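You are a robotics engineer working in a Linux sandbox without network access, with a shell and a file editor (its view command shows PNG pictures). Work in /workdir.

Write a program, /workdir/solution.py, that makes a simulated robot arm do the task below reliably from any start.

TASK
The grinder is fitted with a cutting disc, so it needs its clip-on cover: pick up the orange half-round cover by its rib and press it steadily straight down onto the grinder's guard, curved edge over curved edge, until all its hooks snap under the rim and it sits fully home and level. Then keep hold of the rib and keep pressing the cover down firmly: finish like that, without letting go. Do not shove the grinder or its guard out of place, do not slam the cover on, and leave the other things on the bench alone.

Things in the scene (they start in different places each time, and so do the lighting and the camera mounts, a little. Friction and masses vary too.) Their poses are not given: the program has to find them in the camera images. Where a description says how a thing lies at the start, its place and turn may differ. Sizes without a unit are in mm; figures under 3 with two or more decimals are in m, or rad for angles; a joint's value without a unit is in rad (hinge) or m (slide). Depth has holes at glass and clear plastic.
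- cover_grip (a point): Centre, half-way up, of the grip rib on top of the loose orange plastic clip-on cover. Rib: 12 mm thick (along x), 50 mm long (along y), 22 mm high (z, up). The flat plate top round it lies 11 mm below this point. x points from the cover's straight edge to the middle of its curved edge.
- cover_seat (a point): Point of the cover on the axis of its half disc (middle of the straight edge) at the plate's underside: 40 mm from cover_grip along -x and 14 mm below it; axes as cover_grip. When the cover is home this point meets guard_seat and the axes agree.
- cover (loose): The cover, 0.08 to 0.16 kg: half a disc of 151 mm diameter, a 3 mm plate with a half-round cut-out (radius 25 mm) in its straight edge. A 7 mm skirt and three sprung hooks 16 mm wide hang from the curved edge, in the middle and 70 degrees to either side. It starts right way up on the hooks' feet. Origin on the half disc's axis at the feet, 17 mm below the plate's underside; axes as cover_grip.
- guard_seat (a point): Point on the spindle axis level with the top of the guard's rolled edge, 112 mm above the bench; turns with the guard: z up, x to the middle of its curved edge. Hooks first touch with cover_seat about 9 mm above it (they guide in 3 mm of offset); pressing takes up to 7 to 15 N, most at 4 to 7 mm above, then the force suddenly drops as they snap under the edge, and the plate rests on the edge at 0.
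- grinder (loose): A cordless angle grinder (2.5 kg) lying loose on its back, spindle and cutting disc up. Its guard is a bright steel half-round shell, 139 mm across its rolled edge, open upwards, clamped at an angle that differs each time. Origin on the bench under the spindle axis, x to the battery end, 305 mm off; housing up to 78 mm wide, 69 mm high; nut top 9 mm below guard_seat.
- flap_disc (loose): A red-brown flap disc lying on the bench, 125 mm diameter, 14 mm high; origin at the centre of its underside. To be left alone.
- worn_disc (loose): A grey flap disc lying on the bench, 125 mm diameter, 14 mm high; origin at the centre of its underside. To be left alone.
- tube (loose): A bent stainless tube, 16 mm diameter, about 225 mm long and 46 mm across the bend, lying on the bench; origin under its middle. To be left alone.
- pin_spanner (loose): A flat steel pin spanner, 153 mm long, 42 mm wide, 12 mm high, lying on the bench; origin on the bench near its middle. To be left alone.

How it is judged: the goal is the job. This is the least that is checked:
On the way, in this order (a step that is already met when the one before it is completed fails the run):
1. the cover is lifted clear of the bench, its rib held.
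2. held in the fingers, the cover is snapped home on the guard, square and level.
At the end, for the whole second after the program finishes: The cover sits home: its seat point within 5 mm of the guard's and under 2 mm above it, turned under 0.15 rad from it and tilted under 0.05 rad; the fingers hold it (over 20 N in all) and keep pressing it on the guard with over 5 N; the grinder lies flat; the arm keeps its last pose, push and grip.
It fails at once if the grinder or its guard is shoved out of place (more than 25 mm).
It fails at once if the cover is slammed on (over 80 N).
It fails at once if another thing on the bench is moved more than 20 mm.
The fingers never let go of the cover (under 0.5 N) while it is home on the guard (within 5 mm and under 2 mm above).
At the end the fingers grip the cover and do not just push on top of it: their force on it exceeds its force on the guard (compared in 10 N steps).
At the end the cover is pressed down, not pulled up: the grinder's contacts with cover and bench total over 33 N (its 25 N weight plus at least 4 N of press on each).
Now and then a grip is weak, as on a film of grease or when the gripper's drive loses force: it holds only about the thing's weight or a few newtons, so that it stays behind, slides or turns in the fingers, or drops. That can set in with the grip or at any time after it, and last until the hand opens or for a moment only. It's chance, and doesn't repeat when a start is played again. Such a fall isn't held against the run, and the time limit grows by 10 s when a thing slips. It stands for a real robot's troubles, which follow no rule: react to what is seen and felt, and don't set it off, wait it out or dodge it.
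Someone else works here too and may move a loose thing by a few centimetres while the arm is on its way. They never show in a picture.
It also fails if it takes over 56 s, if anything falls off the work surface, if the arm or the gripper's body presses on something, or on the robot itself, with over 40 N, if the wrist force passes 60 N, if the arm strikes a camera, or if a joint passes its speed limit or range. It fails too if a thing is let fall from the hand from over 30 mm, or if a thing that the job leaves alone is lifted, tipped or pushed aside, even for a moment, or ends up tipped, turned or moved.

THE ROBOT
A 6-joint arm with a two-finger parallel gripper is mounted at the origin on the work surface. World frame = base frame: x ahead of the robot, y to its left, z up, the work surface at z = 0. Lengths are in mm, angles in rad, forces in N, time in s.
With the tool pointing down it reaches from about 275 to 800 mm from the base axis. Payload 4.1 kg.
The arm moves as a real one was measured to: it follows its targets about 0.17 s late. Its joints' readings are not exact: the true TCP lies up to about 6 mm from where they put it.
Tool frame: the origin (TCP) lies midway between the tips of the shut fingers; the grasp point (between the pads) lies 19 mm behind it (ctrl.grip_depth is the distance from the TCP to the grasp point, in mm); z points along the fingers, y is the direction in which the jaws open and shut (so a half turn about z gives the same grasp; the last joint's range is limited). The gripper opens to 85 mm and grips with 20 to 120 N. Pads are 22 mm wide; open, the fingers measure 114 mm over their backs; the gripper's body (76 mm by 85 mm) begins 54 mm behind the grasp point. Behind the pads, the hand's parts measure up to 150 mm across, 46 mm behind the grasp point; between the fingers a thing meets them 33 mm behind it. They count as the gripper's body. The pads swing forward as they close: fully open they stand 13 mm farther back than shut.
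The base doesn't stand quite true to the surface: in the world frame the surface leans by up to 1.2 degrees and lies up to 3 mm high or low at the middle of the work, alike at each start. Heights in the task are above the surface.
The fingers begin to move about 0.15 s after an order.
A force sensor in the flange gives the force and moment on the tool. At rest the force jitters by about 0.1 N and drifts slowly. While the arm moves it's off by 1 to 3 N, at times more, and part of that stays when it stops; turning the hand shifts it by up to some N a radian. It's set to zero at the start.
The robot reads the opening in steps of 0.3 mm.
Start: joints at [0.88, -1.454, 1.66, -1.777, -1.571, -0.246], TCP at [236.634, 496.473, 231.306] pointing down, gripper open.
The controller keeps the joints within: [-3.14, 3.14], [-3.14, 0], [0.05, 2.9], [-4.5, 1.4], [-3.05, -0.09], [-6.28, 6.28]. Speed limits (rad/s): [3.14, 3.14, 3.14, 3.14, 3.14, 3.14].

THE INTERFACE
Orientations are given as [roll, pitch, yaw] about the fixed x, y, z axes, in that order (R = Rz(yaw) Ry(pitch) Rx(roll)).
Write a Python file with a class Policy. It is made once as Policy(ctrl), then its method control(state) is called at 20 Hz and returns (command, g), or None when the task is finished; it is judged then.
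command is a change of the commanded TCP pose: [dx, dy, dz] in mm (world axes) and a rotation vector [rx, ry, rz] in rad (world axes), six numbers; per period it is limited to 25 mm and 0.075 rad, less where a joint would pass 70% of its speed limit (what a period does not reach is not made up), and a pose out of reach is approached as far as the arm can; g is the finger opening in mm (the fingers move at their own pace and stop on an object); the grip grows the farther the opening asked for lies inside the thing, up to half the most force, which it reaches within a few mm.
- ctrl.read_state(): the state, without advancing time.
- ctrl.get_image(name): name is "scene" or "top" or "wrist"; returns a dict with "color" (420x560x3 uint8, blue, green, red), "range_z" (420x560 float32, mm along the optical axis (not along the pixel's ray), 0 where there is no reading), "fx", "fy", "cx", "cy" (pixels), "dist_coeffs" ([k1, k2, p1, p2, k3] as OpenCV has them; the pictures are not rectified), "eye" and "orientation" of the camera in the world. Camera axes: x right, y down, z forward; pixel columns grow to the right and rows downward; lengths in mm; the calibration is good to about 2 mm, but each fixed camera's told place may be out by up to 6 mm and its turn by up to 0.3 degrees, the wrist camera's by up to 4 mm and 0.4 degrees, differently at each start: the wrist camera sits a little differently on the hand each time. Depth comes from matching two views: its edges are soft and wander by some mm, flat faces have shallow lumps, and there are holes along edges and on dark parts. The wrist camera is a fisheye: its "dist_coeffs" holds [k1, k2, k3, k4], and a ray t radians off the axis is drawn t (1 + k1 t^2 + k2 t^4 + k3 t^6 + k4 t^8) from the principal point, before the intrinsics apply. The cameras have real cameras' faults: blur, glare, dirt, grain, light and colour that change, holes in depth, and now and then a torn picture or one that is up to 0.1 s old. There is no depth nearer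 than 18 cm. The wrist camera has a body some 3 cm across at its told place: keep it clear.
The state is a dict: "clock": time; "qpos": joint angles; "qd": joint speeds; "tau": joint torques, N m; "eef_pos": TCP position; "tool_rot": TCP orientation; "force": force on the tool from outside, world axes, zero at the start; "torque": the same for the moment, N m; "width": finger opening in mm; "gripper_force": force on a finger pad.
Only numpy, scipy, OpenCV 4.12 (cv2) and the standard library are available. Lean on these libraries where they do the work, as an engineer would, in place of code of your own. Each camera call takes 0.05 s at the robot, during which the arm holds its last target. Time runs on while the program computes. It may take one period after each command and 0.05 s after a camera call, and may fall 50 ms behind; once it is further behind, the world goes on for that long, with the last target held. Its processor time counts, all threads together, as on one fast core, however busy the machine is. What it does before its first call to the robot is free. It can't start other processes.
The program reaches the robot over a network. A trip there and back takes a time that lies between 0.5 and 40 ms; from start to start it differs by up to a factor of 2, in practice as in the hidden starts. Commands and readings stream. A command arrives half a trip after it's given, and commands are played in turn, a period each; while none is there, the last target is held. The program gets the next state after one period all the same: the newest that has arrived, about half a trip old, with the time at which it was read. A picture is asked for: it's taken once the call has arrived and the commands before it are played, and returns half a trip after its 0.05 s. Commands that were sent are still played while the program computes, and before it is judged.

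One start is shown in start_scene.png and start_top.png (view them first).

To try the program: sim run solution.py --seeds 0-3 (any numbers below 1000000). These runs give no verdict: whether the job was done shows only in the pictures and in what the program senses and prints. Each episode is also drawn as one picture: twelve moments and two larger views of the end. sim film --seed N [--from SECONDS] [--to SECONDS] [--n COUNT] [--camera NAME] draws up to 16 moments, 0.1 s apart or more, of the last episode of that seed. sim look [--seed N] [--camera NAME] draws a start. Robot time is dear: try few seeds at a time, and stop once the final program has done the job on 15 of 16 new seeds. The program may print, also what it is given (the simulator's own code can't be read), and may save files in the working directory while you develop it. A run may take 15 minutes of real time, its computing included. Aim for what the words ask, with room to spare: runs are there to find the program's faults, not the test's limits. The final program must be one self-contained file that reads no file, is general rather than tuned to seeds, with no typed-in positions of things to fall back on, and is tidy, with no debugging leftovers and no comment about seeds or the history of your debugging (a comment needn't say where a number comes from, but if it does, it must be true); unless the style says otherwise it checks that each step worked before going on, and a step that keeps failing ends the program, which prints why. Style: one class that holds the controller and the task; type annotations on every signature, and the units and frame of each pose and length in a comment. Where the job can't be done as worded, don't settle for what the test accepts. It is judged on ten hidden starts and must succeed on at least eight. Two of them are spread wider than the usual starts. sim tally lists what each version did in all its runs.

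View /workdir/start_scene.png

View /workdir/start_top.png

```bash
cd /workdir; ls -la; sim --help; sim run --help; sim look --help; sim film --help; nproc; python3 -c "import cv2,scipy,numpy;print(cv2.__version__,scipy.__version__,numpy.__version__)"; python3 -c "import matplotlib"
```

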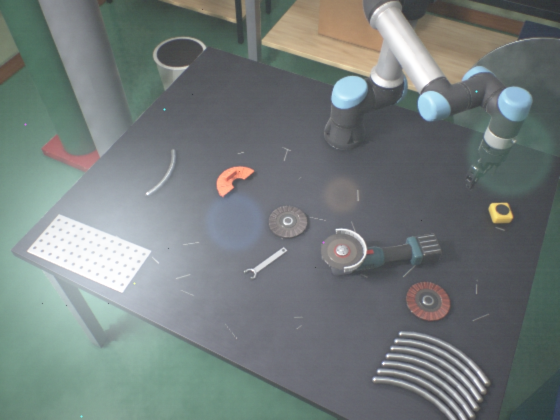

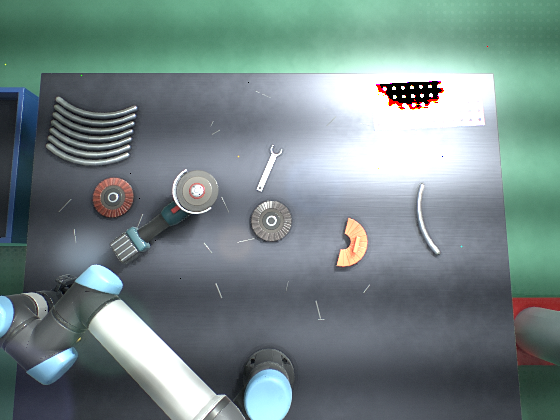

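```text
total 596
drwxr-xr-x  3 agent agent   4096 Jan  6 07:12 .
drwxr-xr-x 23 root  root    4096 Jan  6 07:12 ..
drwxr-xr-x  2 agent agent   4096 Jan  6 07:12 pics
-rw-r--r--  1 agent agent 286367 Jan  1  1970 start_scene.png
-rw-r--r--  1 agent agent 310114 Jan  1  1970 start_top.png
usage: sim [-h] {run,look,film,tally} ...

positional arguments:
  {run,look,film,tally}

options:
  -h, --help            show this help message and exit
usage: sim run [-h] [--seeds SEEDS] [--film] program

positional arguments:
  program

options:
  -h, --help     show this help message and exit
  --seeds SEEDS
  --film
usage: sim look [-h] [--seed SEED] [--camera CAMERA]

options:
  -h, --help       show this help message and exit
  --seed SEED
  --camera CAMERA
usage: sim film [-h] [--seed SEED] [--from START] [--to STOP] [--n N]
                [--camera CAMERA]

options:
  -h, --help       show this help message and exit
  --seed SEED
  --from START
  --to STOP
  --n N
  --camera CAMERA
4
4.12.0 1.16.1 2.3.5
Traceback (most recent call last):
  File "<string>", line 1, in <module>
    import matplotlib
ModuleNotFoundError: No module named 'matplotlib'
```

```bash
cd /workdir; mkdir -p data; cat > probe.py <<'E'
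import numpy as np, pickle, time, os
class Policy:
    def __init__(s, ctrl):
        s.c=ctrl
        print([a for a in dir(ctrl) if not a.startswith('_')], ctrl.grip_depth)
    def control(s, st):
        d={n:s.c.get_image(n) for n in ('scene','top','wrist')}
        d['st']=st
        n=len([f for f in os.listdir('data') if f.startswith('p')])
        pickle.dump(d,open(f'data/p{n}.pkl','wb'))
        print(st)
        for n in ('scene','top','wrist'): print(n,{k:v for k,v in d[n].items() if k not in('color','range_z')})
        return None
E
time sim run probe.py --seeds 0-3; ls data pics; sim tally
```

```text
seed 0: ran (1.47 s)
  peaks (forces smoothed over 0.04 s; joint_speed as a share of its limit): {'wrist_N': 0.01, 'joint_speed': 0.0}
  printed:
    ['MotionError', 'get_image', 'grip_depth', 'read_state'] 18.700000000000003
    {'clock': 0.0, 'qpos': array([ 0.8799  , -1.4535  ,  1.660008, -1.777296, -1.5708  , -0.246108]), 'qd': array([ 3.90108879e-04, -1.34679347e-04, -5.25736106e-04, -5.96705786e-04,
           -3.53579691e-04,  5.11086411e-05]), 'tau': array([-2.80857871e-01, -2.77701643e+01, -2.26771476e+01, -2.54038479e+00,
           -1.33761496e-02,  8.72403928e-03]), 'eef_pos': array([236.63137719, 496.47035836, 231.30185795]), 'tool_rot': array([3.14159112e+00, 8.97079868e-06, 1.12600800e+00]), 'force': array([0., 0., 0.]), 'torque': array([-7.12216829e-05, -1.00211183e-03,  6.06187869e-04]), 'gripper_force': 0.0, 'width': 85.488}
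    scene {'fx': 534.5316666666668, 'fy': 534.3800000000001, 'cx': 277.62166666666667, 'cy': 211.76333333333332, 'dist_coeffs': array([0., 0., 0., 0., 0.]), 'eye': array([1389.76916613,  457.16612688, 1432.38055629]), 'orientation': array([-2.50819635, -0.00991724,  2.06781252])}
    top {'fx': 428.39124999999996, 'fy': 428.39124999999996, 'cx': 276.79625000000004, 'cy': 189.97875, 'dist_coeffs': array([0., 0., 0., 0., 0.]), 'eye': array([ 379.55164473,  -15.47850824, 1314.83590406]), 'orientation': array([-3.01790672, -0.00396944, -1.5780976 ])}
    wrist {'fx': 370.475, 'fy': 371.40833333333336, 'cx': 279.5, 'cy': 209.5, 'dist_coeffs': array([ 0.36997,  1.08953, -2.08584,  0.91086]), 'eye': array([257.14655579, 581.88884333, 373.81245044]), 'orientation': array([ 2.80711244e+00,  1.02306227e-03, -4.43844582e-01])}
seed 1: ran (1.46 s)
  peaks (forces smoothed over 0.04 s; joint_speed as a share of its limit): {'wrist_N': 0.01, 'joint_speed': 0.0}
  printed:
    ['MotionError', 'get_image', 'grip_depth', 'read_state'] 18.700000000000003
    {'clock': 0.0, 'qpos': array([ 0.8799  , -1.4535  ,  1.659996, -1.777296, -1.5708  , -0.246096]), 'qd': array([-0.00013265,  0.00023383, -0.00041424, -0.00031355,  0.00110109,
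            0.00071071]), 'tau': array([-2.76134277e-01, -2.77987279e+01, -2.26663667e+01, -2.53714994e+00,
            1.06942369e-02,  2.02955540e-02]), 'eef_pos': array([236.63408242, 496.4736301 , 231.307662  ]), 'tool_rot': array([ 3.14158820e+00, -2.66767054e-06,  1.12599600e+00]), 'force': array([0., 0., 0.]), 'torque': array([0.01161505, 0.00774292, 0.00437668]), 'gripper_force': 0.0, 'width': 85.488}
    scene {'fx': 534.5316666666668, 'fy': 534.3800000000001, 'cx': 277.62166666666667, 'cy': 211.76333333333332, 'dist_coeffs': array([0., 0., 0., 0., 0.]), 'eye': array([1392.19084673,  435.66458346, 1394.0298158 ]), 'orientation': array([-2.50531887, -0.00830026,  2.04058884])}
    top {'fx': 428.39124999999996, 'fy': 428.39124999999996, 'cx': 276.79625000000004, 'cy': 189.97875, 'dist_coeffs': array([0., 0., 0., 0., 0.]), 'eye': array([ 362.25039094,   -4.85760818, 1336.0396997 ]), 'orientation': array([-3.00962050e+00,  1.44305194e-03, -1.59082205e+00])}
    wrist {'fx': 370.475, 'fy': 371.40833333333336, 'cx': 279.5, 'cy': 209.5, 'dist_coeffs': array([ 0.36997,  1.08953, -2.08584,  0.91086]), 'eye': array([257.14641193, 581.8885282 , 373.80830225]), 'orientation': array([ 2.80711224e+00,  1.02314111e-03, -4.43844582e-01])}
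seed 2: ran (1.47 s)
  peaks (forces smoothed over 0.04 s; joint_speed as a share of its limit): {'wrist_N': 0.01, 'joint_speed': 0.0}
  printed:
    ['MotionError', 'get_image', 'grip_depth', 'read_state'] 18.700000000000003
    {'clock': 0.0, 'qpos': array([ 0.8799  , -1.4535  ,  1.659996, -1.777296, -1.5708  , -0.246096]), 'qd': array([-2.26919806e-04, -2.38149328e-04,  7.12015767e-04, -9.33596465e-06,
            7.34801258e-04, -5.04746860e-04]), 'tau': array([-2.80779620e-01, -2.78179286e+01, -2.26779988e+01, -2.54081903e+00,
           -1.13996480e-02, -1.56795494e-02]), 'eef_pos': array([236.63408242, 496.4736301 , 231.307662  ]), 'tool_rot': array([ 3.14158820e+00, -2.66767054e-06,  1.12599600e+00]), 'force': array([0., 0., 0.]), 'torque': array([-0.0001783 ,  0.00168741,  0.00127247]), 'gripper_force': 0.0, 'width': 85.488}
    scene {'fx': 534.5316666666668, 'fy': 534.3800000000001, 'cx': 277.62166666666667, 'cy': 211.76333333333332, 'dist_coeffs': array([0., 0., 0., 0., 0.]), 'eye': array([1408.93861703,  463.29025623, 1417.94933095]), 'orientation': array([-2.50147488,  0.01041685,  2.05764622])}
    top {'fx': 428.39124999999996, 'fy': 428.39124999999996, 'cx': 276.79625000000004, 'cy': 189.97875, 'dist_coeffs': array([0., 0., 0., 0., 0.]), 'eye': array([ 373.73050921,   12.10967594, 1341.1992929 ]), 'orientation': array([-3.01390326, -0.02714019, -1.55603933])}
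    wrist {'fx': 370.475, 'fy': 371.40833333333336, 'cx': 279.5, 'cy': 209.5, 'dist_coeffs': array([ 0.36997,  1.08953, -2.08584,  0.91086]), 'eye': array([257.1433196 , 581.89539417, 373.80058255]), 'orientation': array([ 2.80711244e+00,  1.02306227e-03, -4.43844582e-01])}
seed 3: ran (1.47 s)
  peaks (forces smoothed over 0.04 s; joint_speed as a share of its limit): {'wrist_N': 0.01, 'joint_speed': 0.0}
  printed:
    ['MotionError', 'get_image', 'grip_depth', 'read_state'] 18.700000000000003
    {'clock': 0.0, 'qpos': array([ 0.8799  , -1.4535  ,  1.659996, -1.777296, -1.5708  , -0.246096]), 'qd': array([-0.00035141,  0.00047827,  0.00031402,  0.00014114,  0.00012741,
           -0.00032722]), 'tau': array([-2.99010773e-01, -2.78501877e+01, -2.26829061e+01, -2.51638131e+00,
           -1.12076184e-03, -3.11266319e-03]), 'eef_pos': array([236.63408242, 496.4736301 , 231.307662  ]), 'tool_rot': array([ 3.14158820e+00, -2.66767054e-06,  1.12599600e+00]), 'force': array([0., 0., 0.]), 'torque': array([-0.00914388,  0.00143218,  0.00697061]), 'gripper_force': 0.0, 'width': 85.488}
    scene {'fx': 534.5316666666668, 'fy': 534.3800000000001, 'cx': 277.62166666666667, 'cy': 211.76333333333332, 'dist_coeffs': array([0., 0., 0., 0., 0.]), 'eye': array([1408.17500979,  447.85248875, 1419.26700791]), 'orientation': array([-2.5045906 ,  0.00314126,  2.0583771 ])}
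    top {'fx': 428.39124999999996, 'fy': 428.39124999999996, 'cx': 276.79625000000004, 'cy': 189.97875, 'dist_coeffs': array([0., 0., 0., 0., 0.]), 'eye': array([ 386.7686234 ,   -4.68659395, 1342.02176068]), 'orientation': array([-3.04184528,  0.00458454, -1.54754979])}
    wrist {'fx': 370.475, 'fy': 371.40833333333336, 'cx': 279.5, 'cy': 209.5, 'dist_coeffs': array([ 0.36997,  1.08953, -2.08584,  0.91086]), 'eye': array([257.14548626, 581.89124515, 373.80995463]), 'orientation': array([ 2.80711204e+00,  1.02312723e-03, -4.43844594e-01])}
4 run
data:
p0.pkl
p1.pkl
p2.pkl
p3.pkl

pics:
version 1, probe.py: 4 runs, on seeds 0-3; peak wrist force 0 N, highest fall 0 mm, largest shift of a thing to be left alone 0 mm
The program as it stands hasn't run.

real	0m5.799s
user	0m0.021s
sys	0m0.004s
```

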